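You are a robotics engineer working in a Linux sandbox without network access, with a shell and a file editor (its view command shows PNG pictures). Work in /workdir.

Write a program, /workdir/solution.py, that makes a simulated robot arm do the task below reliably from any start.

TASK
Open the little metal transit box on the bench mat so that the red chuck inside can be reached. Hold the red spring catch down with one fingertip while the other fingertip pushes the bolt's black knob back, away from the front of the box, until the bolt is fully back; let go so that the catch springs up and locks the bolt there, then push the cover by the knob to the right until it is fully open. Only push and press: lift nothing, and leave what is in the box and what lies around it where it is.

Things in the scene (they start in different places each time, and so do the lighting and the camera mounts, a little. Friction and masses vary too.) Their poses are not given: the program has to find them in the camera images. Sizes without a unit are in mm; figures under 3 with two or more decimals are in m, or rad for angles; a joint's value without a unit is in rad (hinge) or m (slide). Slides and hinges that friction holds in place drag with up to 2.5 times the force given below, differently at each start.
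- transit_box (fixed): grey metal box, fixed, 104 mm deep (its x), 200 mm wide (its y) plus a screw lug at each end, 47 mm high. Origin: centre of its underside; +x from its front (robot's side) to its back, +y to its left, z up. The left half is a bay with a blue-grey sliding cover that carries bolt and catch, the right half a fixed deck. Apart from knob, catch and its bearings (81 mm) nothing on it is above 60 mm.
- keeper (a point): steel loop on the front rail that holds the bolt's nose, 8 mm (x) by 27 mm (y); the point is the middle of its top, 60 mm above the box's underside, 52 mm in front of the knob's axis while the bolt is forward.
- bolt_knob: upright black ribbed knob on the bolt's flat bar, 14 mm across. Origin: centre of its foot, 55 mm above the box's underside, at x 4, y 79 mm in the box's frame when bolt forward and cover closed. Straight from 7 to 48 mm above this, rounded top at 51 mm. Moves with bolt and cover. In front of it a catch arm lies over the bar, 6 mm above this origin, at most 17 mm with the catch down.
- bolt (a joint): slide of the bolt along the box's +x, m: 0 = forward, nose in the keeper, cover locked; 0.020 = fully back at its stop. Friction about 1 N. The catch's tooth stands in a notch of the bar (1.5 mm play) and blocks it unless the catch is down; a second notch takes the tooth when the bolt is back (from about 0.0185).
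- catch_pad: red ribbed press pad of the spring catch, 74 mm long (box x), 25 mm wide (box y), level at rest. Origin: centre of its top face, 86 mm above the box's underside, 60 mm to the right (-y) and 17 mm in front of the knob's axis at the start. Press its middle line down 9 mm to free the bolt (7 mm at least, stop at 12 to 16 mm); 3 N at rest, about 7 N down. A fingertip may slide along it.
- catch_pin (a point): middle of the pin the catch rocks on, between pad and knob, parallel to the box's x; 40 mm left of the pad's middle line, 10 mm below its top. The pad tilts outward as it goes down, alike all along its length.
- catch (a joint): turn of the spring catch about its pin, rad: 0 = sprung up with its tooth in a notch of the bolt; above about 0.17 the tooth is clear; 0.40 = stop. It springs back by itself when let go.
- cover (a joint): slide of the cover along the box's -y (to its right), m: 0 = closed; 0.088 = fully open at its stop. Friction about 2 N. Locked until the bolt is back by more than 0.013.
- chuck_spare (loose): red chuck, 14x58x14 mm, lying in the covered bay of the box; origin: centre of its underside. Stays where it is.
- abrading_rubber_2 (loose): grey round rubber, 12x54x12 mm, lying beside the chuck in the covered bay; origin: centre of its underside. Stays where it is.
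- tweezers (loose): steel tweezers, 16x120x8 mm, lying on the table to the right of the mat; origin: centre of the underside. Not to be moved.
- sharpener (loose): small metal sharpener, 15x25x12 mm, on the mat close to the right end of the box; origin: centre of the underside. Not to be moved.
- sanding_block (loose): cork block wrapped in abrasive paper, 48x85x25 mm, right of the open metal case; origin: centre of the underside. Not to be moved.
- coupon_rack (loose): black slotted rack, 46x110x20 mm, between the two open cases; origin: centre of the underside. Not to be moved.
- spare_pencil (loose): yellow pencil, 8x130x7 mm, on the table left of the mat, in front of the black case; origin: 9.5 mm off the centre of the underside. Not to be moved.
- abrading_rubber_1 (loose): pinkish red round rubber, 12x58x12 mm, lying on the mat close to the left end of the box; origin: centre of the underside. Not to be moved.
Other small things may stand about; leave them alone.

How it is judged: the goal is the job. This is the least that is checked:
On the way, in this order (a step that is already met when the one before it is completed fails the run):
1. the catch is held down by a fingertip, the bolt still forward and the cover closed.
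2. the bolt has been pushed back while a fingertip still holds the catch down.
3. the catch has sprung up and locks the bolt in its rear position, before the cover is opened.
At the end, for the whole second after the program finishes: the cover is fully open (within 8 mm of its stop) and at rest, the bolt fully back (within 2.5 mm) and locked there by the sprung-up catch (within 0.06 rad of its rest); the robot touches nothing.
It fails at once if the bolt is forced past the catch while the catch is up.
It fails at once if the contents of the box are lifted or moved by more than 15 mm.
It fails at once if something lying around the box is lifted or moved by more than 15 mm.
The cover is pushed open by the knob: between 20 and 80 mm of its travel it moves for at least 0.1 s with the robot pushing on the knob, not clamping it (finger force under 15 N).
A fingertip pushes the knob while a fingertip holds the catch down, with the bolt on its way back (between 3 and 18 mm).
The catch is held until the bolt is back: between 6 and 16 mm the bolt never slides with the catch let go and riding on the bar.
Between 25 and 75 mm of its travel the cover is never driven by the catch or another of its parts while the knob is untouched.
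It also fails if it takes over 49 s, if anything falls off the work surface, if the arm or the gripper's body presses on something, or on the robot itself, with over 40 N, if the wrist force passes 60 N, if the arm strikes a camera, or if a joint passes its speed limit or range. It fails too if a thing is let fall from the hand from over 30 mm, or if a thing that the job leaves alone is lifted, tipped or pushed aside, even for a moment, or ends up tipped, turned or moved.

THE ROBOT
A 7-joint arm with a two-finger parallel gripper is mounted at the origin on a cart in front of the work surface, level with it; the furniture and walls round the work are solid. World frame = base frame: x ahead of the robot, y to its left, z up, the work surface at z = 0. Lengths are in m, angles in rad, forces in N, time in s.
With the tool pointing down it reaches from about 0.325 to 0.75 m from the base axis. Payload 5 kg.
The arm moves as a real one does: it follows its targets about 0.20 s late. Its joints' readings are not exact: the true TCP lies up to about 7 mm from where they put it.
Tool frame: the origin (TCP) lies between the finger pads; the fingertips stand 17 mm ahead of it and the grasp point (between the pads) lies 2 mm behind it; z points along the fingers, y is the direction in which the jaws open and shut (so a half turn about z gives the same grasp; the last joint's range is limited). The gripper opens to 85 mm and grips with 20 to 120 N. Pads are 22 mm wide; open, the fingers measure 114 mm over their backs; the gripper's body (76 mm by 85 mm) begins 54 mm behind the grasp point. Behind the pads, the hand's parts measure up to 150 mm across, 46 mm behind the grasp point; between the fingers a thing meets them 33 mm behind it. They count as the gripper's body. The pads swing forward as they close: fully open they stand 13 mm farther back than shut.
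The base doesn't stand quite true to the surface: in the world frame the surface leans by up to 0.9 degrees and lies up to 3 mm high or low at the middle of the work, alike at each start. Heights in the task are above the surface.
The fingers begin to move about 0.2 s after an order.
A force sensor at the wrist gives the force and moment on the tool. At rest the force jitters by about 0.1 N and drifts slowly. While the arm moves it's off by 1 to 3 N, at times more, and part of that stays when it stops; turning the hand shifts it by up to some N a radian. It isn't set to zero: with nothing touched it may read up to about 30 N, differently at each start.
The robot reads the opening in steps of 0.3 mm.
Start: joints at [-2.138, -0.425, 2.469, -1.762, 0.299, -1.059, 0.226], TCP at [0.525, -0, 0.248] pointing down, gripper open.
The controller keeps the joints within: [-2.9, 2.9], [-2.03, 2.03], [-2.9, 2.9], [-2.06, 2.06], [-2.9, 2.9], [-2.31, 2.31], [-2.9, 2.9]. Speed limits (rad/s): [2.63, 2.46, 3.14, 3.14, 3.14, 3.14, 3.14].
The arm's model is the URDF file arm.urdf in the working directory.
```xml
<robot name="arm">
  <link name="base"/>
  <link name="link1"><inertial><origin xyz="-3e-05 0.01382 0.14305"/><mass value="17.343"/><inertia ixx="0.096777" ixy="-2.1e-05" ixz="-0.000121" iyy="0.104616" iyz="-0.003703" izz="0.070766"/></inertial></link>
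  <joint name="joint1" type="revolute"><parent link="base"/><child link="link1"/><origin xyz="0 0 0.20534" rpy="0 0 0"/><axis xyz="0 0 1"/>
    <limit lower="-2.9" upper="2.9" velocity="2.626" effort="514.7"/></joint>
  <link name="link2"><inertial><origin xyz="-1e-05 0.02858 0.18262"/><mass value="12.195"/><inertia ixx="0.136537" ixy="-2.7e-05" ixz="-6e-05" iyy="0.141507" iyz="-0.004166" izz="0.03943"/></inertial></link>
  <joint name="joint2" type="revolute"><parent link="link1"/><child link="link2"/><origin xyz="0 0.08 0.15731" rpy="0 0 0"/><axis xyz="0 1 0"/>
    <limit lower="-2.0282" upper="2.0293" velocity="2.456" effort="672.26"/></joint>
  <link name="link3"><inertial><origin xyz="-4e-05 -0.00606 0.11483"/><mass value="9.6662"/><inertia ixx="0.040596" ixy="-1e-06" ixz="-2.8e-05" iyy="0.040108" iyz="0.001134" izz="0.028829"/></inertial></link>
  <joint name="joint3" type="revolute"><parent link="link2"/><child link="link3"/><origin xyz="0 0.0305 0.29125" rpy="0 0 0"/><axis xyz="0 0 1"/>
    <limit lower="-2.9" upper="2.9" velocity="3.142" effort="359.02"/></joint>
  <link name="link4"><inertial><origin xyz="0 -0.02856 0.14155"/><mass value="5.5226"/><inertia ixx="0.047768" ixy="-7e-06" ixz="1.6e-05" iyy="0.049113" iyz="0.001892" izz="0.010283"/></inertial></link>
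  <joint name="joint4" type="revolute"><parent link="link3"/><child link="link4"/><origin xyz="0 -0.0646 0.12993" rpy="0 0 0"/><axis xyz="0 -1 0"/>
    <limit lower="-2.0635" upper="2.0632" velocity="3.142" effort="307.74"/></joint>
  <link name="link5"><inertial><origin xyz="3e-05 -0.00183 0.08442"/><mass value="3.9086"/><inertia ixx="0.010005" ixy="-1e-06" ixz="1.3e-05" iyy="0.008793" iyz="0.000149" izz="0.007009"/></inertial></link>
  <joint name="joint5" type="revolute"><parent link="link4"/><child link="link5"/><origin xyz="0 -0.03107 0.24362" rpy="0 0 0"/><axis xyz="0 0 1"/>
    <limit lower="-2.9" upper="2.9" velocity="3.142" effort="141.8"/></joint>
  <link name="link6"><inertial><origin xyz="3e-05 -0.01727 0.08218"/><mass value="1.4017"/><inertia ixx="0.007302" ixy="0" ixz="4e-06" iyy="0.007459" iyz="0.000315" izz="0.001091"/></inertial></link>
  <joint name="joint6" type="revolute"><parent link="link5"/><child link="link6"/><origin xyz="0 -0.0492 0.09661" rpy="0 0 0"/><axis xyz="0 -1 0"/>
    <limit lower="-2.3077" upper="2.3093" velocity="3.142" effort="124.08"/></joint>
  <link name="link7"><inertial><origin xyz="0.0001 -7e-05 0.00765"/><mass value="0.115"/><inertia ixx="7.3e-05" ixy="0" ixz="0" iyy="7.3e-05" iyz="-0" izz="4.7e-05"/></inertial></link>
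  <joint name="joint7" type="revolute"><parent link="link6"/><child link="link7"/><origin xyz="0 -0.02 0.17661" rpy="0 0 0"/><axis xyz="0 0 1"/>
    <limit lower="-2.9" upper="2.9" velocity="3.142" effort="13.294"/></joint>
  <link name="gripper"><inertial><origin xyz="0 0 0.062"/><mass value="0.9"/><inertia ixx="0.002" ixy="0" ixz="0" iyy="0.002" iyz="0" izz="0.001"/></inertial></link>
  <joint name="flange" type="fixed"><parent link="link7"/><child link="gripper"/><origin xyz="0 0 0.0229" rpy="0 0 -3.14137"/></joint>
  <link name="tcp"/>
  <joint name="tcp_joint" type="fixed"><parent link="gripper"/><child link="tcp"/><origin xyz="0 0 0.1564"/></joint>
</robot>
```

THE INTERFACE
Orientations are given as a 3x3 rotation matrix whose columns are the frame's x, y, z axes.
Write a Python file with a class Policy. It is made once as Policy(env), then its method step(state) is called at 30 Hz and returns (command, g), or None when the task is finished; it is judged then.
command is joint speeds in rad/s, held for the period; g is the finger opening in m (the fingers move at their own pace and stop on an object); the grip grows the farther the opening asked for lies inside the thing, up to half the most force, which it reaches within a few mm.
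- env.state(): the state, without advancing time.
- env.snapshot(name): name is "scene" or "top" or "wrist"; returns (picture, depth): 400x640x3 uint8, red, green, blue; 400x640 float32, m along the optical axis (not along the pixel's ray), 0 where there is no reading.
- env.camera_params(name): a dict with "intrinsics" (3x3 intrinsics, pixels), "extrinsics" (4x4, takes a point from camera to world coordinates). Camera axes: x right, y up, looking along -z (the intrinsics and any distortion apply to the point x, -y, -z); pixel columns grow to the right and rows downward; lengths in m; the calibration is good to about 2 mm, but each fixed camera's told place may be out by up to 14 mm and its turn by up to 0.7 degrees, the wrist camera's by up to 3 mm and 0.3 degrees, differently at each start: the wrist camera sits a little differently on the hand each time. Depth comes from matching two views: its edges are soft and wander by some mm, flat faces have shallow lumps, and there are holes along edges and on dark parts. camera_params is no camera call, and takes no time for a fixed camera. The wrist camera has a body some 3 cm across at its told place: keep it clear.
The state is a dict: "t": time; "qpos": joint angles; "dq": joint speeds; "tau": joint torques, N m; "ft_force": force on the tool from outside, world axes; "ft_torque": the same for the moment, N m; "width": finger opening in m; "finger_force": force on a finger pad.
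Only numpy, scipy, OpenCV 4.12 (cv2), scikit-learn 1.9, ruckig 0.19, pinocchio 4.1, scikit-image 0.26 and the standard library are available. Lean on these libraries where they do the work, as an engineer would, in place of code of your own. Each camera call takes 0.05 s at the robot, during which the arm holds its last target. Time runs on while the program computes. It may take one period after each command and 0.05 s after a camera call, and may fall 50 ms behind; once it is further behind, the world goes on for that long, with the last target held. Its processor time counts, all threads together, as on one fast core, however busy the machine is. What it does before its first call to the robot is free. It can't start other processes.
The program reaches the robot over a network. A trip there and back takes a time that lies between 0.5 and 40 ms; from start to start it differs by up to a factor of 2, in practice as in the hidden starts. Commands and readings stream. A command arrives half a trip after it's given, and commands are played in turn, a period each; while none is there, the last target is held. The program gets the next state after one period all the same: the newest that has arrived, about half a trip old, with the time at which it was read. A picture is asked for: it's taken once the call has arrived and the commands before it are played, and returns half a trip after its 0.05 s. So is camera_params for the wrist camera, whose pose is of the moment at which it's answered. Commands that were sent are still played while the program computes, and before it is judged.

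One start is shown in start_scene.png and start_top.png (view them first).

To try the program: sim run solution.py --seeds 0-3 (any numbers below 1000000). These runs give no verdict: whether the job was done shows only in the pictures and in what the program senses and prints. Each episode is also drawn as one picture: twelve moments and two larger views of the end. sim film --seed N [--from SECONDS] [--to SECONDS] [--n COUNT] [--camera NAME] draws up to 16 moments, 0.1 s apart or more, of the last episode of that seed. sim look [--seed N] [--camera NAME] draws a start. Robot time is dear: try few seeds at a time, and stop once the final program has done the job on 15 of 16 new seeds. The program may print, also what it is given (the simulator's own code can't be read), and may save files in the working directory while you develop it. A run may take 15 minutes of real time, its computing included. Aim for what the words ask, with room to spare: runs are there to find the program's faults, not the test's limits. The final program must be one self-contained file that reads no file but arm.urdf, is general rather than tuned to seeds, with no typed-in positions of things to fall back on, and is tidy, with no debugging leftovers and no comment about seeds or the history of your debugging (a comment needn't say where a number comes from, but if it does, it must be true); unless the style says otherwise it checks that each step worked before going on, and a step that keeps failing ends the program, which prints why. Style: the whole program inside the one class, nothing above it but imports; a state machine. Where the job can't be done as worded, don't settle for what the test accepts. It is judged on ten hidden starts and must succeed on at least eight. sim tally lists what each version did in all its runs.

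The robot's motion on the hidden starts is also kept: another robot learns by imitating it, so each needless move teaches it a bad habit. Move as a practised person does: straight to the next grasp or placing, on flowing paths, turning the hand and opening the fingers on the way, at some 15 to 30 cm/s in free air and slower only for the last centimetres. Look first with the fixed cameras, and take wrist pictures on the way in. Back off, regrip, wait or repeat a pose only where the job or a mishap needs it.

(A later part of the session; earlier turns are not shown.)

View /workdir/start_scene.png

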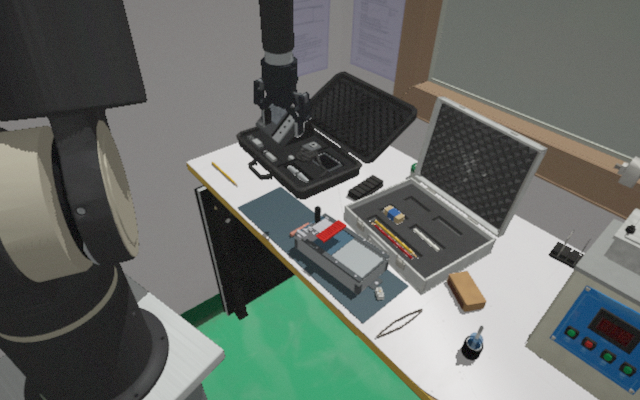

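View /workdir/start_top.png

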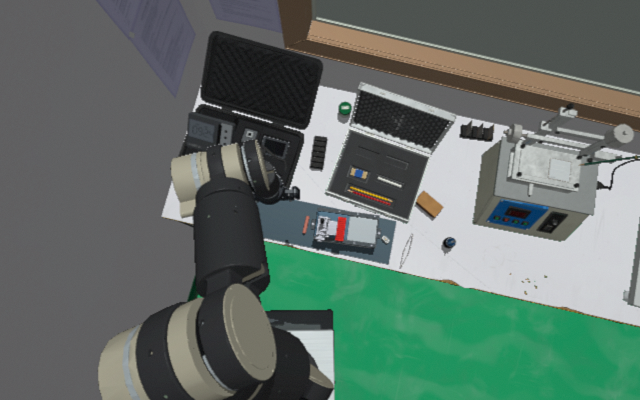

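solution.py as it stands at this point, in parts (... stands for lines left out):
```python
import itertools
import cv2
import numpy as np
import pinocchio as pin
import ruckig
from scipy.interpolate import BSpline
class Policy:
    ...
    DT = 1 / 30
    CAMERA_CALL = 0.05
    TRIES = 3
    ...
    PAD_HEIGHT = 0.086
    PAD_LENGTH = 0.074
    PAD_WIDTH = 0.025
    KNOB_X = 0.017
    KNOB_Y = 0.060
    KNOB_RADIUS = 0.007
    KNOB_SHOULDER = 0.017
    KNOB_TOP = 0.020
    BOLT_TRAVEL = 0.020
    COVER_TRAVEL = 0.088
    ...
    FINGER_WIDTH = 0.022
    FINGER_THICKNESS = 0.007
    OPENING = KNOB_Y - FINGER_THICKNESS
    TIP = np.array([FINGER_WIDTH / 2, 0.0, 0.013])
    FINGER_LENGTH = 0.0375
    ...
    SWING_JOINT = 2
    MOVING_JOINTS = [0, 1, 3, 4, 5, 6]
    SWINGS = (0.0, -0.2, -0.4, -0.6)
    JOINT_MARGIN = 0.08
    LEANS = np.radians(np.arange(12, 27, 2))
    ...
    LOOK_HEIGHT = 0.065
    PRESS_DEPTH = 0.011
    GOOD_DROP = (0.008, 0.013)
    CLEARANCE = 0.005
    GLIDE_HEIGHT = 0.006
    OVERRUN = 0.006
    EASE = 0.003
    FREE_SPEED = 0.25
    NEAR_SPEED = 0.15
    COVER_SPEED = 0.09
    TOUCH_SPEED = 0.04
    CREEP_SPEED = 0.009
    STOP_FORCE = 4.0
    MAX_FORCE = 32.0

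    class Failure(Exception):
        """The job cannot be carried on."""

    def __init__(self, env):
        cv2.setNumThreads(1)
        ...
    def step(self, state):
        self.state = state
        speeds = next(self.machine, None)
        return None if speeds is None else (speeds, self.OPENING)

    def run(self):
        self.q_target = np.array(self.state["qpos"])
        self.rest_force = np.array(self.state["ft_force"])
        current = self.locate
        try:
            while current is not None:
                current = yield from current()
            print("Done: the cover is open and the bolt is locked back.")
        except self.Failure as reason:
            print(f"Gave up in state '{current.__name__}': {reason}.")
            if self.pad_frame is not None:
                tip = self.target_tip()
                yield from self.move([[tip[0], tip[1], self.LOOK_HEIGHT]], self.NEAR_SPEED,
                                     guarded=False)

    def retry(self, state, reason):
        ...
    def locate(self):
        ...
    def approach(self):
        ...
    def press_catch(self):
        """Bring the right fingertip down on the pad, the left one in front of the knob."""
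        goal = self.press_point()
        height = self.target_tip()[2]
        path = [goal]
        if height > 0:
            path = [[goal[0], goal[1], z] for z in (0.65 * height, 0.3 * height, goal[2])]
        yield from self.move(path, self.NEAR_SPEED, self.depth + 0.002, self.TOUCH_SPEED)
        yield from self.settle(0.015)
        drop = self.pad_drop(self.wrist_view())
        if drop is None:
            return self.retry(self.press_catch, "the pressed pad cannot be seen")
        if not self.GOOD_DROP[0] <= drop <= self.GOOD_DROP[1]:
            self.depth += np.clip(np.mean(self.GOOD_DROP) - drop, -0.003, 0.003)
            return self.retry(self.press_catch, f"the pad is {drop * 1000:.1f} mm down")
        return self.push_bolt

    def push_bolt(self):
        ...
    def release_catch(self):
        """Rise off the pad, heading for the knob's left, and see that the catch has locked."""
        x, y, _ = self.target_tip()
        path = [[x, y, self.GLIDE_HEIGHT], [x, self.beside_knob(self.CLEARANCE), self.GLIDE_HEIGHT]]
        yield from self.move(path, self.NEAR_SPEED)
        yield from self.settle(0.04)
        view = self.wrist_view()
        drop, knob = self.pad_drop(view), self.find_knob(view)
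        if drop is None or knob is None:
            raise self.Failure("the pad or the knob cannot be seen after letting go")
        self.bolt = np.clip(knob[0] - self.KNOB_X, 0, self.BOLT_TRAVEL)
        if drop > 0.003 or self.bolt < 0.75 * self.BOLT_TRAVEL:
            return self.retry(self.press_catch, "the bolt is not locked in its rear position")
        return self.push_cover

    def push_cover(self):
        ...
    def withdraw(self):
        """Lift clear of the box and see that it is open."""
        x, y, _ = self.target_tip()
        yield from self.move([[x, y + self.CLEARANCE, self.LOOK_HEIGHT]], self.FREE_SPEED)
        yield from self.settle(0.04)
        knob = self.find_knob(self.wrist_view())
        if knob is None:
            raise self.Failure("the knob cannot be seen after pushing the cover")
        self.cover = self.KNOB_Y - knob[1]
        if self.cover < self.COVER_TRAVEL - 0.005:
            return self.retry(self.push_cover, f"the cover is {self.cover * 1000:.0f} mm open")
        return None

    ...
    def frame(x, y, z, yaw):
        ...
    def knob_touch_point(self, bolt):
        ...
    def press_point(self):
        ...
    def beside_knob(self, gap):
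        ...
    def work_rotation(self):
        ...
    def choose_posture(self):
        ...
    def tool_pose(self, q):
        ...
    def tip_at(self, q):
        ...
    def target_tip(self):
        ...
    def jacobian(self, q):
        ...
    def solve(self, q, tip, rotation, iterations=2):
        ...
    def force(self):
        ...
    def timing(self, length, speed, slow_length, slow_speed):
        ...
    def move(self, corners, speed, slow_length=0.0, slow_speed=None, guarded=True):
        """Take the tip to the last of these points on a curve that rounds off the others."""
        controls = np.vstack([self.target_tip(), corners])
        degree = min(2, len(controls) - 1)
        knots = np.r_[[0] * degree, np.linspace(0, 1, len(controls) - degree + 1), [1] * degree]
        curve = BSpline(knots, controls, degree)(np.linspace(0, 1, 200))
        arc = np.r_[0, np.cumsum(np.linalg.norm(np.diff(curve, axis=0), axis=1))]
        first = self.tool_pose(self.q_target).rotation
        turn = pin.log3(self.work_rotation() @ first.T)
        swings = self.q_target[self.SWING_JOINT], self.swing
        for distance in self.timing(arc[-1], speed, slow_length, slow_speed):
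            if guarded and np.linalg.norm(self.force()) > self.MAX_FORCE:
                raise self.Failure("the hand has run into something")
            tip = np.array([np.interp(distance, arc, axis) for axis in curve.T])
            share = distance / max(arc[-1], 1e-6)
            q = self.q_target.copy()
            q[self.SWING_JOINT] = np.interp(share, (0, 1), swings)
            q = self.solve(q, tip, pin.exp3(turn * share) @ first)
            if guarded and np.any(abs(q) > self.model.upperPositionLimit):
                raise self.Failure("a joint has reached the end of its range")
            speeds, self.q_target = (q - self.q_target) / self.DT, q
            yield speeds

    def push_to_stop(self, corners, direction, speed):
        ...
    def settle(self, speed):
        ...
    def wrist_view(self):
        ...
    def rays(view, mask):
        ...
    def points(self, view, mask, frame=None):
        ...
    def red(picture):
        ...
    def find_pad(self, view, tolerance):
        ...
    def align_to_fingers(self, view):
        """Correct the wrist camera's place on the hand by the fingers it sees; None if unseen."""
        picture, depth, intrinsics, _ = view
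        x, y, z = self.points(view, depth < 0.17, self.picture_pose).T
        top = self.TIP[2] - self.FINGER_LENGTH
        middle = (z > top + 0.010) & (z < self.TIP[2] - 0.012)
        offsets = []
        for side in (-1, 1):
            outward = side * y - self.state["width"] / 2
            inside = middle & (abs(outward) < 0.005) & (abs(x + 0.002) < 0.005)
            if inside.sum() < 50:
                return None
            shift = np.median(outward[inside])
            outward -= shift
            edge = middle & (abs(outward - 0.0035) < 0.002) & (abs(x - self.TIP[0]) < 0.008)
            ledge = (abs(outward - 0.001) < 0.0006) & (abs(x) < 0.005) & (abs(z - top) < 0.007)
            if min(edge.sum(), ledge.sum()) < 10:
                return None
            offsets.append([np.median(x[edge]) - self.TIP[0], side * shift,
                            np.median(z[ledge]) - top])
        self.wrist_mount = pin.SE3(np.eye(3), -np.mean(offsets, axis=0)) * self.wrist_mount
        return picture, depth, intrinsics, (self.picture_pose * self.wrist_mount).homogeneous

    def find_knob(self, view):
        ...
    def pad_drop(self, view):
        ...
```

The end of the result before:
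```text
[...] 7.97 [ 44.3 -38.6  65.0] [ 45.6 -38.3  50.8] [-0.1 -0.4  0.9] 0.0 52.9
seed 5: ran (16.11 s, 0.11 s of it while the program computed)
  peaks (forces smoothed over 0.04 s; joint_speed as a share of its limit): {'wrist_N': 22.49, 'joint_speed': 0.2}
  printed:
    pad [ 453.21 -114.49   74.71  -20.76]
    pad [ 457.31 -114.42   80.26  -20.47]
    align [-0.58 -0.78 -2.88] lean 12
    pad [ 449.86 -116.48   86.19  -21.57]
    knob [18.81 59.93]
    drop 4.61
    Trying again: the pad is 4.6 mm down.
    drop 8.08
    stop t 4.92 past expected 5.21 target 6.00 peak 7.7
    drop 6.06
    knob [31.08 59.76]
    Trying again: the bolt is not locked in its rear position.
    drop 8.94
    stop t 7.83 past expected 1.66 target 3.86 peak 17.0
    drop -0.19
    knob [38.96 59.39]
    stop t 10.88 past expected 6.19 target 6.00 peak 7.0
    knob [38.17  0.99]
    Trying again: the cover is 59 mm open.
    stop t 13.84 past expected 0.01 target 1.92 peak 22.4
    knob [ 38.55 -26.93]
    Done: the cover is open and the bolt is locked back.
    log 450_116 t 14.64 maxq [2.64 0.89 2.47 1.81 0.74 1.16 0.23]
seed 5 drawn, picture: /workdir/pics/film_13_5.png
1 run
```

```bash
cd /workdir; python - <<'E'
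s=open('solution.py').read()
def R(a,b):
    global s
    assert s.count(a)==1,a
    s=s.replace(a,b)
R("MAX_FORCE = 32.0","MAX_FORCE = 35.0")
R('''            print("Done: the cover is open and the bolt is locked back.")
''','')
R('''mm down")
        return self.push_bolt''','''mm down")
        print(f"The catch is held {drop * 1000:.1f} mm down.")
        return self.push_bolt''')
R('''rear position")
''','''rear position")
        print("The catch has sprung up and locks the bolt back.")
''')
R('''mm open")
        return None''','''mm open")
        print(f"Done: the cover is {self.cover * 1000:.0f} mm open.")
        return None''')
R('''        """Take the tip to the last of these points on a curve that rounds off the others."""''',
'''        """Take the tip to the last of these points on a curve that rounds off the others.

        Whatever the hand and the elbow still have to turn is turned on the way.
        """''')
R('''        """Correct the wrist camera's place on the hand by the fingers it sees; None if unseen."""
''','''        """The view with the camera's place on the hand corrected by the fingers in it, or None.

        Each finger's inside face gives y, its leading edge x, and the ledge at its root z.
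        """
''')
open('solution.py','w').write(s)
E
cat solution.py; awk 'length>100' solution.py; sim run solution.py --seeds 100-107
```

```text
import itertools

import cv2
import numpy as np
import pinocchio as pin
import ruckig
from scipy.interpolate import BSpline


class Policy:
    """Opens the transit box: hold the catch, push the bolt back, let go, push the cover open.

    A state machine. Each state is a generator that yields one joint-speed command per period
    and returns the next state, or None at the end.

    Moves are planned in the pad frame: the box's axes, with the origin in the middle of the top
    of the red pad while the cover is closed. They steer the "tip", the point midway between the
    fingertips' leading (tool +x) corners. The jaws keep one opening that puts the right finger
    over the pad and the left one in line with the knob. The hand leans towards the back of the
    box, since the elbow cannot fold far enough to hold it upright this close to the base.
    """

    DT = 1 / 30
    CAMERA_CALL = 0.05
    TRIES = 3

    # The box (m); places are in the pad frame.
    PAD_HEIGHT = 0.086
    PAD_LENGTH = 0.074
    PAD_WIDTH = 0.025
    KNOB_X = 0.017
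    KNOB_Y = 0.060
    KNOB_RADIUS = 0.007
    KNOB_SHOULDER = 0.017
    KNOB_TOP = 0.020
    BOLT_TRAVEL = 0.020
    COVER_TRAVEL = 0.088

    # The hand (m); places are in the tool frame with the jaws at OPENING.
    FINGER_WIDTH = 0.022
    FINGER_THICKNESS = 0.007
    OPENING = KNOB_Y - FINGER_THICKNESS
    TIP = np.array([FINGER_WIDTH / 2, 0.0, 0.013])
    FINGER_LENGTH = 0.0375

    # The arm (rad). Joint 3 swings the elbow and is chosen once; the others follow the hand.
    SWING_JOINT = 2
    MOVING_JOINTS = [0, 1, 3, 4, 5, 6]
    SWINGS = (0.0, -0.2, -0.4, -0.6)
    JOINT_MARGIN = 0.08
    LEANS = np.radians(np.arange(12, 27, 2))

    # Distances (m), speeds (m/s) and forces (N) of the moves.
    LOOK_HEIGHT = 0.065
    PRESS_DEPTH = 0.011
    GOOD_DROP = (0.008, 0.013)
    CLEARANCE = 0.005
    GLIDE_HEIGHT = 0.006
    OVERRUN = 0.006
    EASE = 0.003
    FREE_SPEED = 0.25
    NEAR_SPEED = 0.15
    COVER_SPEED = 0.09
    TOUCH_SPEED = 0.04
    CREEP_SPEED = 0.009
    STOP_FORCE = 4.0
    MAX_FORCE = 35.0

    class Failure(Exception):
        """The job cannot be carried on."""

    def __init__(self, env):
        cv2.setNumThreads(1)
        self.env = env
        self.model = pin.buildModelFromUrdf("arm.urdf")
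        self.data = self.model.createData()
        self.tcp = self.model.getFrameId("tcp")
        self.machine = self.run()
        self.state = None
        self.q_target = None
        self.rest_force = None
        self.wrist_intrinsics = None
        self.wrist_mount = None
        self.picture_pose = None
        self.pad_frame = None
        self.lean = None
        self.swing = None
        self.depth = self.PRESS_DEPTH
        self.bolt = 0.0
        self.cover = 0.0
        self.misses = {}

    def step(self, state):
        self.state = state
        speeds = next(self.machine, None)
        return None if speeds is None else (speeds, self.OPENING)

    def run(self):
        self.q_target = np.array(self.state["qpos"])
        self.rest_force = np.array(self.state["ft_force"])
        current = self.locate
        try:
            while current is not None:
                current = yield from current()
        except self.Failure as reason:
            print(f"Gave up in state '{current.__name__}': {reason}.")
            if self.pad_frame is not None:
                tip = self.target_tip()
                yield from self.move([[tip[0], tip[1], self.LOOK_HEIGHT]], self.NEAR_SPEED,
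                                     guarded=False)

    def retry(self, state, reason):
        """Count a failed check and name the state that mends it."""
        self.misses[state] = self.misses.get(state, 0) + 1
        if self.misses[state] >= self.TRIES:
            raise self.Failure(reason)
        print(f"Trying again: {reason}.")
        return state

    # ---------------------------------------------------------------- states

    def locate(self):
        """Find the pad roughly with the fixed cameras."""
        sightings = []
        for name in ("top", "scene"):
            picture, depth = self.env.snapshot(name)
            camera = self.env.camera_params(name)
            view = picture, depth, camera["intrinsics"], camera["extrinsics"]
            sightings.append(self.find_pad(view, tolerance=0.014))
        sightings = [pad for pad in sightings if pad is not None]
        if not sightings:
            yield np.zeros(7)
            return self.retry(self.locate, "the fixed cameras do not show the red pad")
        if np.linalg.norm(sightings[0][:2] - sightings[-1][:2]) > 0.06:
            del sightings[0]  # the arm may hide the box from the top camera
        x, y, _, yaw = np.mean(sightings, axis=0)
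        self.pad_frame = self.frame(x, y, self.PAD_HEIGHT, yaw)
        self.choose_posture()

        camera = self.env.camera_params("wrist")
        self.wrist_intrinsics = camera["intrinsics"]
        self.wrist_mount = self.tool_pose(self.state["qpos"]).inverse() * pin.SE3(
            np.array(camera["extrinsics"]))
        return self.approach

    def approach(self):
        """Swing in over the box and find the pad and the knob exactly with the wrist camera."""
        above = self.press_point()
        above[2] = self.LOOK_HEIGHT + 0.015 * self.misses.get(self.approach, 0)
        corner = [above[0], above[1], (above[2] + self.target_tip()[2]) / 2]
        yield from self.move([corner, above], self.FREE_SPEED)
        yield from self.settle(0.04)
        view = self.align_to_fingers(self.wrist_view())
        pad = None if view is None else self.find_pad(view, tolerance=0.004)
        if pad is None:
            return self.retry(self.approach, "the wrist camera does not show fingers and pad")
        self.pad_frame = self.frame(*pad)
        knob = self.find_knob(view)
        if knob is None or np.hypot(knob[0] - self.KNOB_X, knob[1] - self.KNOB_Y) > 0.005:
            return self.retry(self.approach, "the knob is not in its place beside the pad")
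        self.rest_force = np.array(self.state["ft_force"])
        return self.press_catch

    def press_catch(self):
        """Bring the right fingertip down on the pad, the left one in front of the knob."""
        goal = self.press_point()
        height = self.target_tip()[2]
        path = [goal]
        if height > 0:
            path = [[goal[0], goal[1], z] for z in (0.65 * height, 0.3 * height, goal[2])]
        yield from self.move(path, self.NEAR_SPEED, self.depth + 0.002, self.TOUCH_SPEED)
        yield from self.settle(0.015)
        drop = self.pad_drop(self.wrist_view())
        if drop is None:
            return self.retry(self.press_catch, "the pressed pad cannot be seen")
        if not self.GOOD_DROP[0] <= drop <= self.GOOD_DROP[1]:
            self.depth += np.clip(np.mean(self.GOOD_DROP) - drop, -0.003, 0.003)
            return self.retry(self.press_catch, f"the pad is {drop * 1000:.1f} mm down")
        print(f"The catch is held {drop * 1000:.1f} mm down.")
        return self.push_bolt

    def push_bolt(self):
        """Slide along the pad, pushing the knob back until the bolt meets its stop."""
        stop = self.knob_touch_point(self.BOLT_TRAVEL)
        yield from self.push_to_stop([stop], np.array([1.0, 0, 0]), self.TOUCH_SPEED)
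        return self.release_catch

    def release_catch(self):
        """Rise off the pad, heading for the knob's left, and see that the catch has locked."""
        x, y, _ = self.target_tip()
        path = [[x, y, self.GLIDE_HEIGHT], [x, self.beside_knob(self.CLEARANCE), self.GLIDE_HEIGHT]]
        yield from self.move(path, self.NEAR_SPEED)
        yield from self.settle(0.04)
        view = self.wrist_view()
        drop, knob = self.pad_drop(view), self.find_knob(view)
        if drop is None or knob is None:
            raise self.Failure("the pad or the knob cannot be seen after letting go")
        self.bolt = np.clip(knob[0] - self.KNOB_X, 0, self.BOLT_TRAVEL)
        if drop > 0.003 or self.bolt < 0.75 * self.BOLT_TRAVEL:
            return self.retry(self.press_catch, "the bolt is not locked in its rear position")
        print("The catch has sprung up and locks the bolt back.")
        return self.push_cover

    def push_cover(self):
        """Curve round the knob and push it to the right with the inside of the left finger."""
        x = self.KNOB_X + self.BOLT_TRAVEL + self.FINGER_WIDTH / 3
        start = self.beside_knob(self.CLEARANCE) - self.cover
        touch = self.beside_knob(0) - self.cover
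        stop = self.beside_knob(0) - self.COVER_TRAVEL
        path = [[x, y, self.GLIDE_HEIGHT] for y in (start, touch - 0.002, stop)]
        if self.target_tip()[2] > self.KNOB_TOP:
            path.insert(0, [x, start, self.target_tip()[2]])
        yield from self.push_to_stop(path, np.array([0, -1.0, 0]), self.COVER_SPEED)
        return self.withdraw

    def withdraw(self):
        """Lift clear of the box and see that it is open."""
        x, y, _ = self.target_tip()
        yield from self.move([[x, y + self.CLEARANCE, self.LOOK_HEIGHT]], self.FREE_SPEED)
        yield from self.settle(0.04)
        knob = self.find_knob(self.wrist_view())
        if knob is None:
            raise self.Failure("the knob cannot be seen after pushing the cover")
        self.cover = self.KNOB_Y - knob[1]
        if self.cover < self.COVER_TRAVEL - 0.005:
            return self.retry(self.push_cover, f"the cover is {self.cover * 1000:.0f} mm open")
        print(f"Done: the cover is {self.cover * 1000:.0f} mm open.")
        return None

    # -------------------------------------------------------------- geometry

    @staticmethod
    def frame(x, y, z, yaw):
        return pin.SE3(pin.rpy.rpyToMatrix(0.0, 0.0, yaw), np.array([x, y, z]))

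    def knob_touch_point(self, bolt):
        """The pressing tip's place when the leaning left finger meets the knob's shoulder."""
        overhang = (self.KNOB_SHOULDER + self.depth) * np.tan(self.lean)
        return np.array([self.KNOB_X + bolt - self.KNOB_RADIUS - overhang, self.KNOB_Y / 2,
                         -self.depth])

    def press_point(self):
        return self.knob_touch_point(self.bolt - self.CLEARANCE)

    def beside_knob(self, gap):
        """The tip's y that leaves this gap between the knob and the left finger's inside."""
        return self.KNOB_Y + self.KNOB_RADIUS + gap - self.OPENING / 2

    def work_rotation(self):
        return self.pad_frame.rotation @ pin.rpy.rpyToMatrix(np.pi, self.lean, 0.0)

    def choose_posture(self):
        """Take the least lean and elbow swing that keep the joints in range for the whole job."""
        for self.lean, swing in itertools.product(self.LEANS, self.SWINGS):
            q, reachable = self.q_target.copy(), True
            self.swing = q[self.SWING_JOINT] = q[self.SWING_JOINT] + swing
            press = self.press_point()
            for tip in (press, press + [self.BOLT_TRAVEL, -self.COVER_TRAVEL, 0]):
                q = self.solve(q, tip, self.work_rotation(), iterations=8)
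                reachable &= np.all(abs(q) < self.model.upperPositionLimit - self.JOINT_MARGIN)
            if reachable:
                return
        self.pad_frame = None
        raise self.Failure("the box is out of the arm's reach")

    # ---------------------------------------------------------------- motion

    def tool_pose(self, q):
        pin.framesForwardKinematics(self.model, self.data, np.asarray(q))
        return self.data.oMf[self.tcp].copy()

    def tip_at(self, q):
        return self.pad_frame.actInv(self.tool_pose(q).act(self.TIP))

    def target_tip(self):
        return self.tip_at(self.q_target)

    def jacobian(self, q):
        return pin.computeFrameJacobian(self.model, self.data, np.asarray(q), self.tcp,
                                        pin.LOCAL_WORLD_ALIGNED)

    def solve(self, q, tip, rotation, iterations=2):
        """The joint angles nearest q that put the tip there with the hand so turned."""
        position = self.pad_frame.act(tip) - rotation @ self.TIP
        q = q.copy()
        for _ in range(iterations):
            pose = self.tool_pose(q)
            error = np.r_[position - pose.translation, pin.log3(rotation @ pose.rotation.T)]
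            jacobian = self.jacobian(q)[:, self.MOVING_JOINTS]
            q[self.MOVING_JOINTS] += np.linalg.lstsq(jacobian, error, rcond=1e-3)[0]
        return q

    def force(self):
        """The contact force on the hand, in the pad frame."""
        return self.pad_frame.rotation.T @ (self.state["ft_force"] - self.rest_force)

    def timing(self, length, speed, slow_length, slow_speed):
        """Distances along a path, one per period, from rest to rest, with a slower last part."""
        legs = [(length, 0.0, slow_speed if slow_length else speed)]
        if length - slow_length > 0.003 and slow_length:
            legs.insert(0, (length - slow_length, slow_speed, speed))
        planner = ruckig.Ruckig(1, self.DT)
        leg, out = ruckig.InputParameter(1), ruckig.OutputParameter(1)
        leg.current_position = [0.0]
        leg.max_acceleration, leg.max_jerk = [0.7], [7.0]
        distances = []
        for end, end_speed, top_speed in legs:
            leg.target_position, leg.target_velocity = [end], [end_speed]
            leg.max_velocity = [top_speed]
            working = True
            while working:
                working = planner.update(leg, out) == ruckig.Result.Working
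                out.pass_to_input(leg)
                distances.append(min(out.new_position[0], length))
        return distances

    def move(self, corners, speed, slow_length=0.0, slow_speed=None, guarded=True):
        """Take the tip to the last of these points on a curve that rounds off the others.

        Whatever the hand and the elbow still have to turn is turned on the way.
        """
        controls = np.vstack([self.target_tip(), corners])
        degree = min(2, len(controls) - 1)
        knots = np.r_[[0] * degree, np.linspace(0, 1, len(controls) - degree + 1), [1] * degree]
        curve = BSpline(knots, controls, degree)(np.linspace(0, 1, 200))
        arc = np.r_[0, np.cumsum(np.linalg.norm(np.diff(curve, axis=0), axis=1))]
        first = self.tool_pose(self.q_target).rotation
        turn = pin.log3(self.work_rotation() @ first.T)
        swings = self.q_target[self.SWING_JOINT], self.swing
        for distance in self.timing(arc[-1], speed, slow_length, slow_speed):
            if guarded and np.linalg.norm(self.force()) > self.MAX_FORCE:
                raise self.Failure("the hand has run into something")
            tip = np.array([np.interp(distance, arc, axis) for axis in curve.T])
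            share = distance / max(arc[-1], 1e-6)
            q = self.q_target.copy()
            q[self.SWING_JOINT] = np.interp(share, (0, 1), swings)
            q = self.solve(q, tip, pin.exp3(turn * share) @ first)
            if guarded and np.any(abs(q) > self.model.upperPositionLimit):
                raise self.Failure("a joint has reached the end of its range")
            speeds, self.q_target = (q - self.q_target) / self.DT, q
            yield speeds

    def push_to_stop(self, corners, direction, speed):
        """Push to where a stop is expected, creep on until it is felt, then ease off the knob."""
        stop = np.dot(corners[-1], direction)
        path = np.array(corners, dtype=float)
        path[-1] += self.OVERRUN * direction
        creep = self.OVERRUN + 0.04 * speed
        drag = []
        for speeds in self.move(path, speed, creep, self.CREEP_SPEED):
            yield speeds
            reached = self.tip_at(self.state["qpos"]) @ direction
            resistance = -self.force() @ direction
            if reached < stop - 0.003 or not drag:
                drag.append(resistance)
            elif resistance > np.median(drag[-8:]) + self.STOP_FORCE:
                break
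        tip = self.target_tip()
        eased = tip + (reached - self.EASE - tip @ direction) * direction
        yield from self.move([eased], self.NEAR_SPEED, guarded=False)

    def settle(self, speed):
        """Hold the target until the hand, which follows late, has slowed to this speed."""
        for _ in range(30):
            velocity = self.jacobian(self.state["qpos"])[:3] @ self.state["dq"]
            lag = np.linalg.norm(self.tip_at(self.state["qpos"]) - self.target_tip())
            if np.linalg.norm(velocity) < speed and lag < 0.1 * speed:
                return
            yield np.zeros(7)

    # ---------------------------------------------------------------- vision

    def wrist_view(self):
        """Picture, depth, intrinsics and the camera's pose at the start of the camera call."""
        picture, depth = self.env.snapshot("wrist")
        after = self.env.state()
        before = self.state
        share = np.clip(self.CAMERA_CALL / max(after["t"] - before["t"], 1e-3), 0, 1)
        q = after["qpos"] + share * (before["qpos"] - after["qpos"])
        self.state = after
        self.picture_pose = self.tool_pose(q)
        return (picture, depth, self.wrist_intrinsics,
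                (self.picture_pose * self.wrist_mount).homogeneous)

    @staticmethod
    def rays(view, mask):
        """World directions of the masked pixels, scaled to unit depth."""
        _, _, intrinsics, pose = view
        rows, columns = np.nonzero(mask)
        right = (columns - intrinsics[0, 2]) / intrinsics[0, 0]
        up = (intrinsics[1, 2] - rows) / intrinsics[1, 1]
        return np.outer(right, pose[:3, 0]) + np.outer(up, pose[:3, 1]) - pose[:3, 2]

    def points(self, view, mask, frame=None):
        """The masked pixels that have a depth, as points in the world or in the given frame."""
        _, depth, _, pose = view
        mask = mask & (depth > 0)
        world = pose[:3, 3] + self.rays(view, mask) * depth[mask][:, None]
        return world if frame is None else (world - frame.translation) @ frame.rotation

    @staticmethod
    def red(picture):
        hsv = cv2.cvtColor(picture, cv2.COLOR_RGB2HSV)
        hue, saturation, value = cv2.split(hsv)
        return ((hue < 8) | (hue > 172)) & (saturation > 120) & (value > 30)

    def find_pad(self, view, tolerance):
        """The pad's (x, y, z, yaw), or None. A finger may hide part of its front end."""
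        picture, _, _, pose = view
        mask = cv2.morphologyEx(self.red(picture).astype(np.uint8), cv2.MORPH_CLOSE,
                                np.ones((3, 3), np.uint8))
        _, labels, stats, _ = cv2.connectedComponentsWithStats(mask)
        areas = stats[:, cv2.CC_STAT_AREA]
        for label in 1 + np.argsort(-areas[1:])[:8]:
            blob = labels == label
            heights = self.points(view, blob)[:, 2]
            if len(heights) < 30 or abs(np.median(heights) - self.PAD_HEIGHT) > 0.03:
                continue
            z = np.median(heights)
            rays = self.rays(view, blob)
            flat = pose[:2, 3] + rays[:, :2] * (z - pose[2, 3]) / rays[:, 2:]
            centre, (length, width), angle = cv2.minAreaRect(flat.astype(np.float32) * 1000)
            if length < width:
                length, width, angle = width, length, angle + 90
            centre, length, width = np.array(centre) / 1000, length / 1000, width / 1000
            if (abs(width - self.PAD_WIDTH) > tolerance
                    or not 0.6 * self.PAD_LENGTH < length < self.PAD_LENGTH + tolerance):
                continue
            back = np.array([np.cos(np.radians(angle)), np.sin(np.radians(angle))])
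            back *= np.sign(back @ centre)
            centre += back * min(length - self.PAD_LENGTH, 0) / 2
            return np.r_[centre, z, np.arctan2(back[1], back[0])]
        return None

    def align_to_fingers(self, view):
        """The view with the camera's place on the hand corrected by the fingers in it, or None.

        Each finger's inside face gives y, its leading edge x, and the ledge at its root z.
        """
        picture, depth, intrinsics, _ = view
        x, y, z = self.points(view, depth < 0.17, self.picture_pose).T
        top = self.TIP[2] - self.FINGER_LENGTH
        middle = (z > top + 0.010) & (z < self.TIP[2] - 0.012)
        offsets = []
        for side in (-1, 1):
            outward = side * y - self.state["width"] / 2
            inside = middle & (abs(outward) < 0.005) & (abs(x + 0.002) < 0.005)
            if inside.sum() < 50:
                return None
            shift = np.median(outward[inside])
            outward -= shift
            edge = middle & (abs(outward - 0.0035) < 0.002) & (abs(x - self.TIP[0]) < 0.008)
            ledge = (abs(outward - 0.001) < 0.0006) & (abs(x) < 0.005) & (abs(z - top) < 0.007)
            if min(edge.sum(), ledge.sum()) < 10:
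                return None
            offsets.append([np.median(x[edge]) - self.TIP[0], side * shift,
                            np.median(z[ledge]) - top])
        self.wrist_mount = pin.SE3(np.eye(3), -np.mean(offsets, axis=0)) * self.wrist_mount
        return picture, depth, intrinsics, (self.picture_pose * self.wrist_mount).homogeneous

    def find_knob(self, view):
        """The knob's (x, y) in the pad frame, or None: only it stands above the pad."""
        sample = np.zeros(view[1].shape, bool)
        sample[::2, ::2] = True
        points = self.points(view, sample & (view[1] < 0.26), self.pad_frame)
        x, y, z = points.T
        hand = self.pad_frame.actInv(self.picture_pose)
        in_hand = (points - hand.translation) @ hand.rotation
        finger = (abs(in_hand[:, 0]) < self.TIP[0] + 0.002) & (
            abs(in_hand[:, 1]) > self.OPENING / 2 - 0.002) & (in_hand[:, 2] < self.TIP[2] + 0.005)
        cap = (~finger & (abs(z - self.KNOB_TOP) < 0.003)
               & (abs(x - self.KNOB_X - self.BOLT_TRAVEL / 2) < 0.025)
               & (abs(y - self.KNOB_Y + self.COVER_TRAVEL / 2) < 0.06))
        return np.median(points[cap, :2], axis=0) if cap.sum() >= 12 else None

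    def pad_drop(self, view):
        """How far the pad's middle line is below its rest, seen at its back end, or None."""
        x, y, z = self.points(view, self.red(view[0]), self.pad_frame).T
        line = (abs(y) < 0.004) & (abs(x - self.PAD_LENGTH / 2 + 0.007) < 0.004) & (z > -0.02)
        return -np.median(z[line]) if line.sum() >= 20 else None
seed 100: ran (9.56 s)
  peaks (forces smoothed over 0.04 s; joint_speed as a share of its limit): {'wrist_N': 18.01, 'joint_speed': 0.24}
  printed:
    The catch is held 9.8 mm down.
    The catch has sprung up and locks the bolt back.
    Done: the cover is 88 mm open.
seed 101: ran (9.53 s)
  peaks (forces smoothed over 0.04 s; joint_speed as a share of its limit): {'wrist_N': 20.57, 'joint_speed': 0.22}
  printed:
    The catch is held 10.1 mm down.
    The catch has sprung up and locks the bolt back.
    Done: the cover is 87 mm open.
seed 102: ran (9.59 s)
  peaks (forces smoothed over 0.04 s; joint_speed as a share of its limit): {'wrist_N': 21.9, 'joint_speed': 0.22}
  printed:
    The catch is held 10.4 mm down.
    The catch has sprung up and locks the bolt back.
    Done: the cover is 87 mm open.
seed 103: ran (9.75 s)
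  peaks (forces smoothed over 0.04 s; joint_speed as a share of its limit): {'wrist_N': 20.47, 'joint_speed': 0.2}
  printed:
    The catch is held 10.3 mm down.
    The catch has sprung up and locks the bolt back.
    Done: the cover is 87 mm open.
seed 104: ran (9.75 s, 0.06 s of it while the program computed)
  peaks (forces smoothed over 0.04 s; joint_speed as a share of its limit): {'wrist_N': 19.23, 'joint_speed': 0.21}
  printed:
    The catch is held 10.7 mm down.
    The catch has sprung up and locks the bolt back.
    Done: the cover is 88 mm open.
seed 105: ran (9.6 s)
  peaks (forces smoothed over 0.04 s; joint_speed as a share of its limit): {'wrist_N': 24.31, 'joint_speed': 0.24}
  printed:
    The catch is held 10.0 mm down.
    The catch has sprung up and locks the bolt back.
    Done: the cover is 89 mm open.
seed 106: ran (9.79 s)
  peaks (forces smoothed over 0.04 s; joint_speed as a share of its limit): {'wrist_N': 18.76, 'joint_speed': 0.23}
  printed:
    The catch is held 10.0 mm down.
    The catch has sprung up and locks the bolt back.
    Done: the cover is 88 mm open.
seed 107: ran (9.59 s)
  peaks (forces smoothed over 0.04 s; joint_speed as a share of its limit): {'wrist_N': 19.75, 'joint_speed': 0.22}
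  printed:
    The catch is held 10.4 mm down.
    The catch has sprung up and locks the bolt back.
    Done: the cover is 88 mm open.
seed 100 drawn, picture: /workdir/pics/film_21_100.png
seed 101 drawn, picture: /workdir/pics/film_21_101.png
seed 102 drawn, picture: /workdir/pics/film_21_102.png
seed 103 drawn, picture: /workdir/pics/film_21_103.png
seed 104 drawn, picture: /workdir/pics/film_21_104.png
seed 105 drawn, picture: /workdir/pics/film_21_105.png
seed 106 drawn, picture: /workdir/pics/film_21_106.png
seed 107 drawn, picture: /workdir/pics/film_21_107.png
8 run
```

```bash
cd /workdir; sim run solution.py --seeds 108-115 | grep -v drawn; sim tally; python - <<'E'
import cv2,glob,numpy as np
T=[]
for s in range(100,116):
    im=cv2.imread(glob.glob(f'pics/film_*_{s}.png')[0]); T.append(cv2.resize(im[675:,:600],(400,300),interpolation=cv2.INTER_AREA))
cv2.imwrite('dev/a.png',np.vstack([np.hstack(T[i:i+4]) for i in range(0,16,4)]))
E
```

View /workdir/dev/a.png

```text
seed 108: ran (9.67 s)
  peaks (forces smoothed over 0.04 s; joint_speed as a share of its limit): {'wrist_N': 23.89, 'joint_speed': 0.28}
  printed:
    The catch is held 10.0 mm down.
    The catch has sprung up and locks the bolt back.
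    Done: the cover is 88 mm open.
seed 109: ran (9.49 s)
  peaks (forces smoothed over 0.04 s; joint_speed as a share of its limit): {'wrist_N': 21.74, 'joint_speed': 0.25}
  printed:
    The catch is held 10.9 mm down.
    The catch has sprung up and locks the bolt back.
    Done: the cover is 86 mm open.
seed 110: ran (9.53 s)
  peaks (forces smoothed over 0.04 s; joint_speed as a share of its limit): {'wrist_N': 25.24, 'joint_speed': 0.23}
  printed:
    The catch is held 9.7 mm down.
    The catch has sprung up and locks the bolt back.
    Done: the cover is 87 mm open.
seed 111: ran (9.75 s)
  peaks (forces smoothed over 0.04 s; joint_speed as a share of its limit): {'wrist_N': 18.62, 'joint_speed': 0.19}
  printed:
    The catch is held 10.9 mm down.
    The catch has sprung up and locks the bolt back.
    Done: the cover is 88 mm open.
seed 112: ran (9.63 s)
  peaks (forces smoothed over 0.04 s; joint_speed as a share of its limit): {'wrist_N': 23.45, 'joint_speed': 0.22}
  printed:
    The catch is held 9.9 mm down.
    The catch has sprung up and locks the bolt back.
    Done: the cover is 88 mm open.
seed 113: ran (9.49 s)
  peaks (forces smoothed over 0.04 s; joint_speed as a share of its limit): {'wrist_N': 21.69, 'joint_speed': 0.24}
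  printed:
    The catch is held 9.7 mm down.
    The catch has sprung up and locks the bolt back.
    Done: the cover is 87 mm open.
seed 114: ran (9.46 s)
  peaks (forces smoothed over 0.04 s; joint_speed as a share of its limit): {'wrist_N': 22.3, 'joint_speed': 0.21}
  printed:
    The catch is held 10.4 mm down.
    The catch has sprung up and locks the bolt back.
    Done: the cover is 87 mm open.
seed 115: ran (9.72 s)
  peaks (forces smoothed over 0.04 s; joint_speed as a share of its limit): {'wrist_N': 20.81, 'joint_speed': 0.19}
  printed:
    The catch is held 10.4 mm down.
    The catch has sprung up and locks the bolt back.
    Done: the cover is 87 mm open.
8 run
version 1, dev/grab.py: 4 runs, on seeds 0-3; peak wrist force 0 N, highest fall 0 mm, largest shift of a thing to be left alone 0 mm
version 2, dev/ex.py: 2 runs, on seeds 0-1; peak wrist force 1 N, highest fall 0 mm, largest shift of a thing to be left alone 0 mm
version 3, dev/logged.py: 1 runs, on seeds 0; peak wrist force 16 N, highest fall 0 mm, largest shift of a thing to be left alone 0 mm
version 4, dev/logged.py: 4 runs, on seeds 1-4; peak wrist force 24 N, highest fall 0 mm, largest shift of a thing to be left alone 0 mm
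version 5, dev/logged.py: 1 runs, on seeds 2; peak wrist force 20 N, highest fall 0 mm, largest shift of a thing to be left alone 0 mm
version 6, dev/faulty.py: 1 runs, on seeds 5; peak wrist force 22 N, highest fall 0 mm, largest shift of a thing to be left alone 0 mm
version 7, solution.py as it stands: 16 runs, on seeds 100-115; peak wrist force 25 N, highest fall 0 mm, largest shift of a thing to be left alone 0 mm
```

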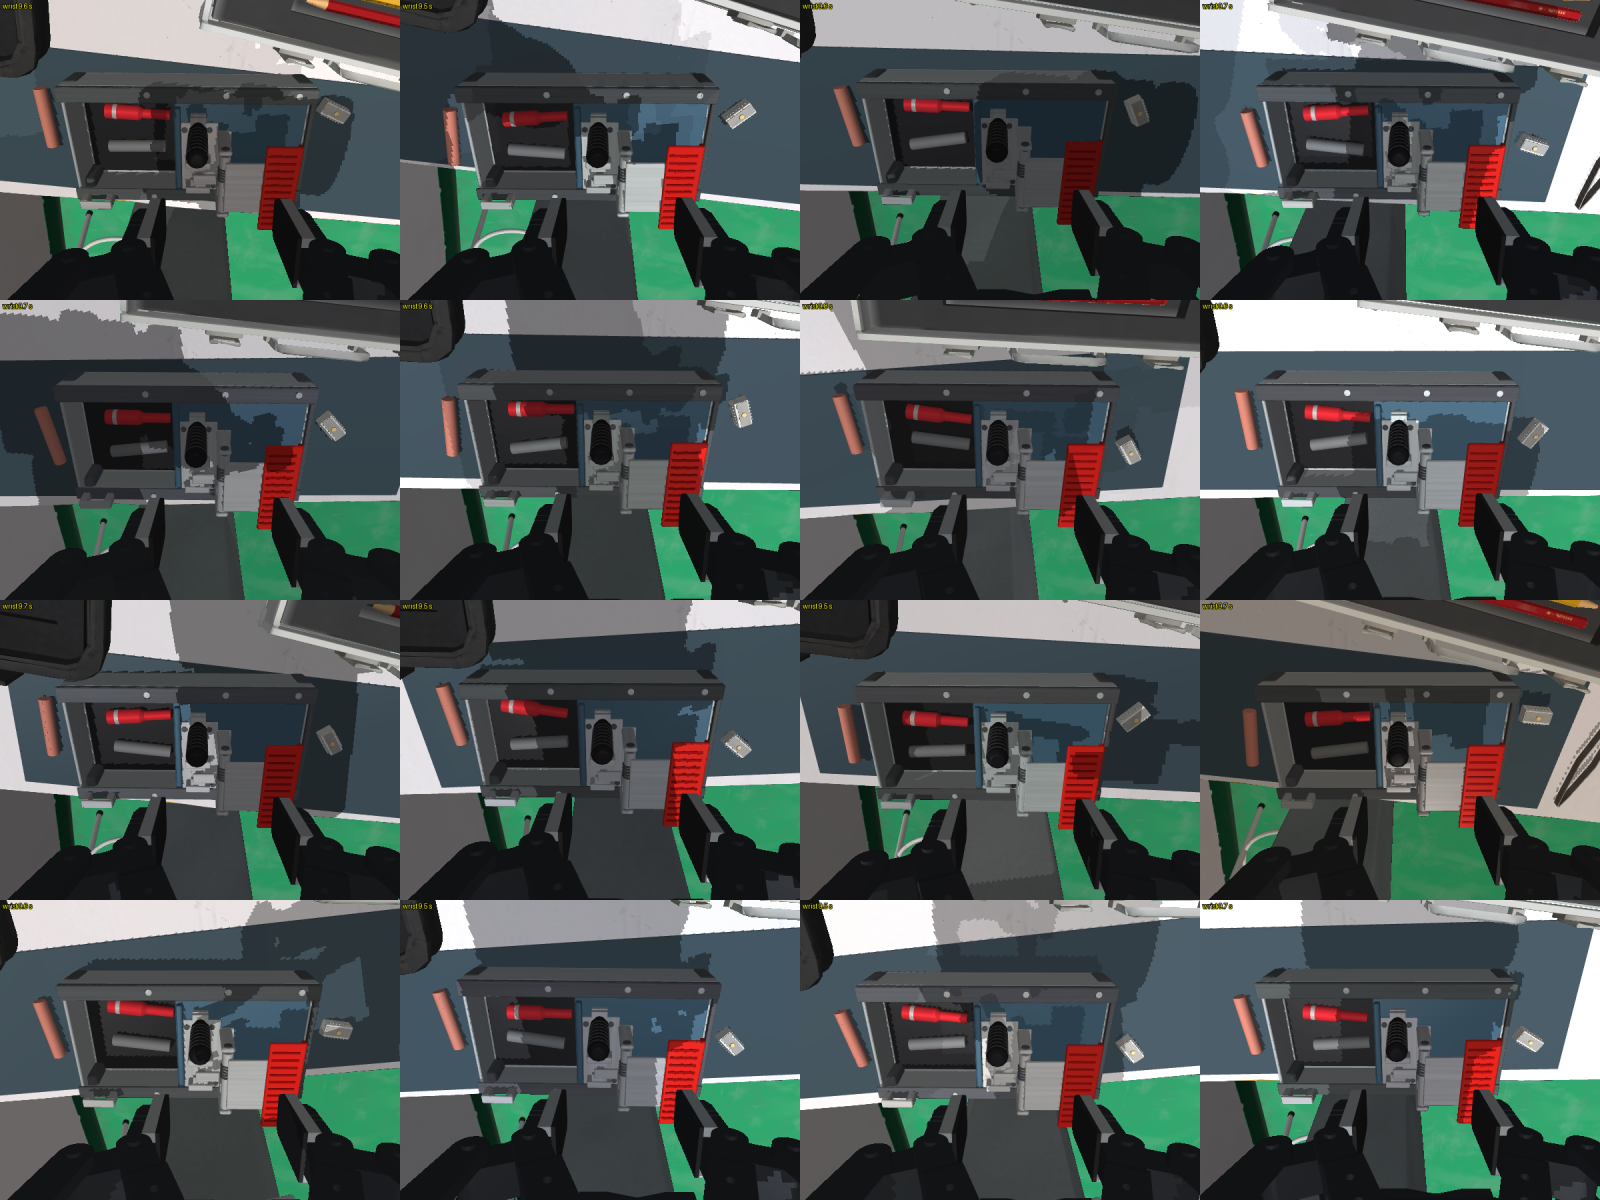

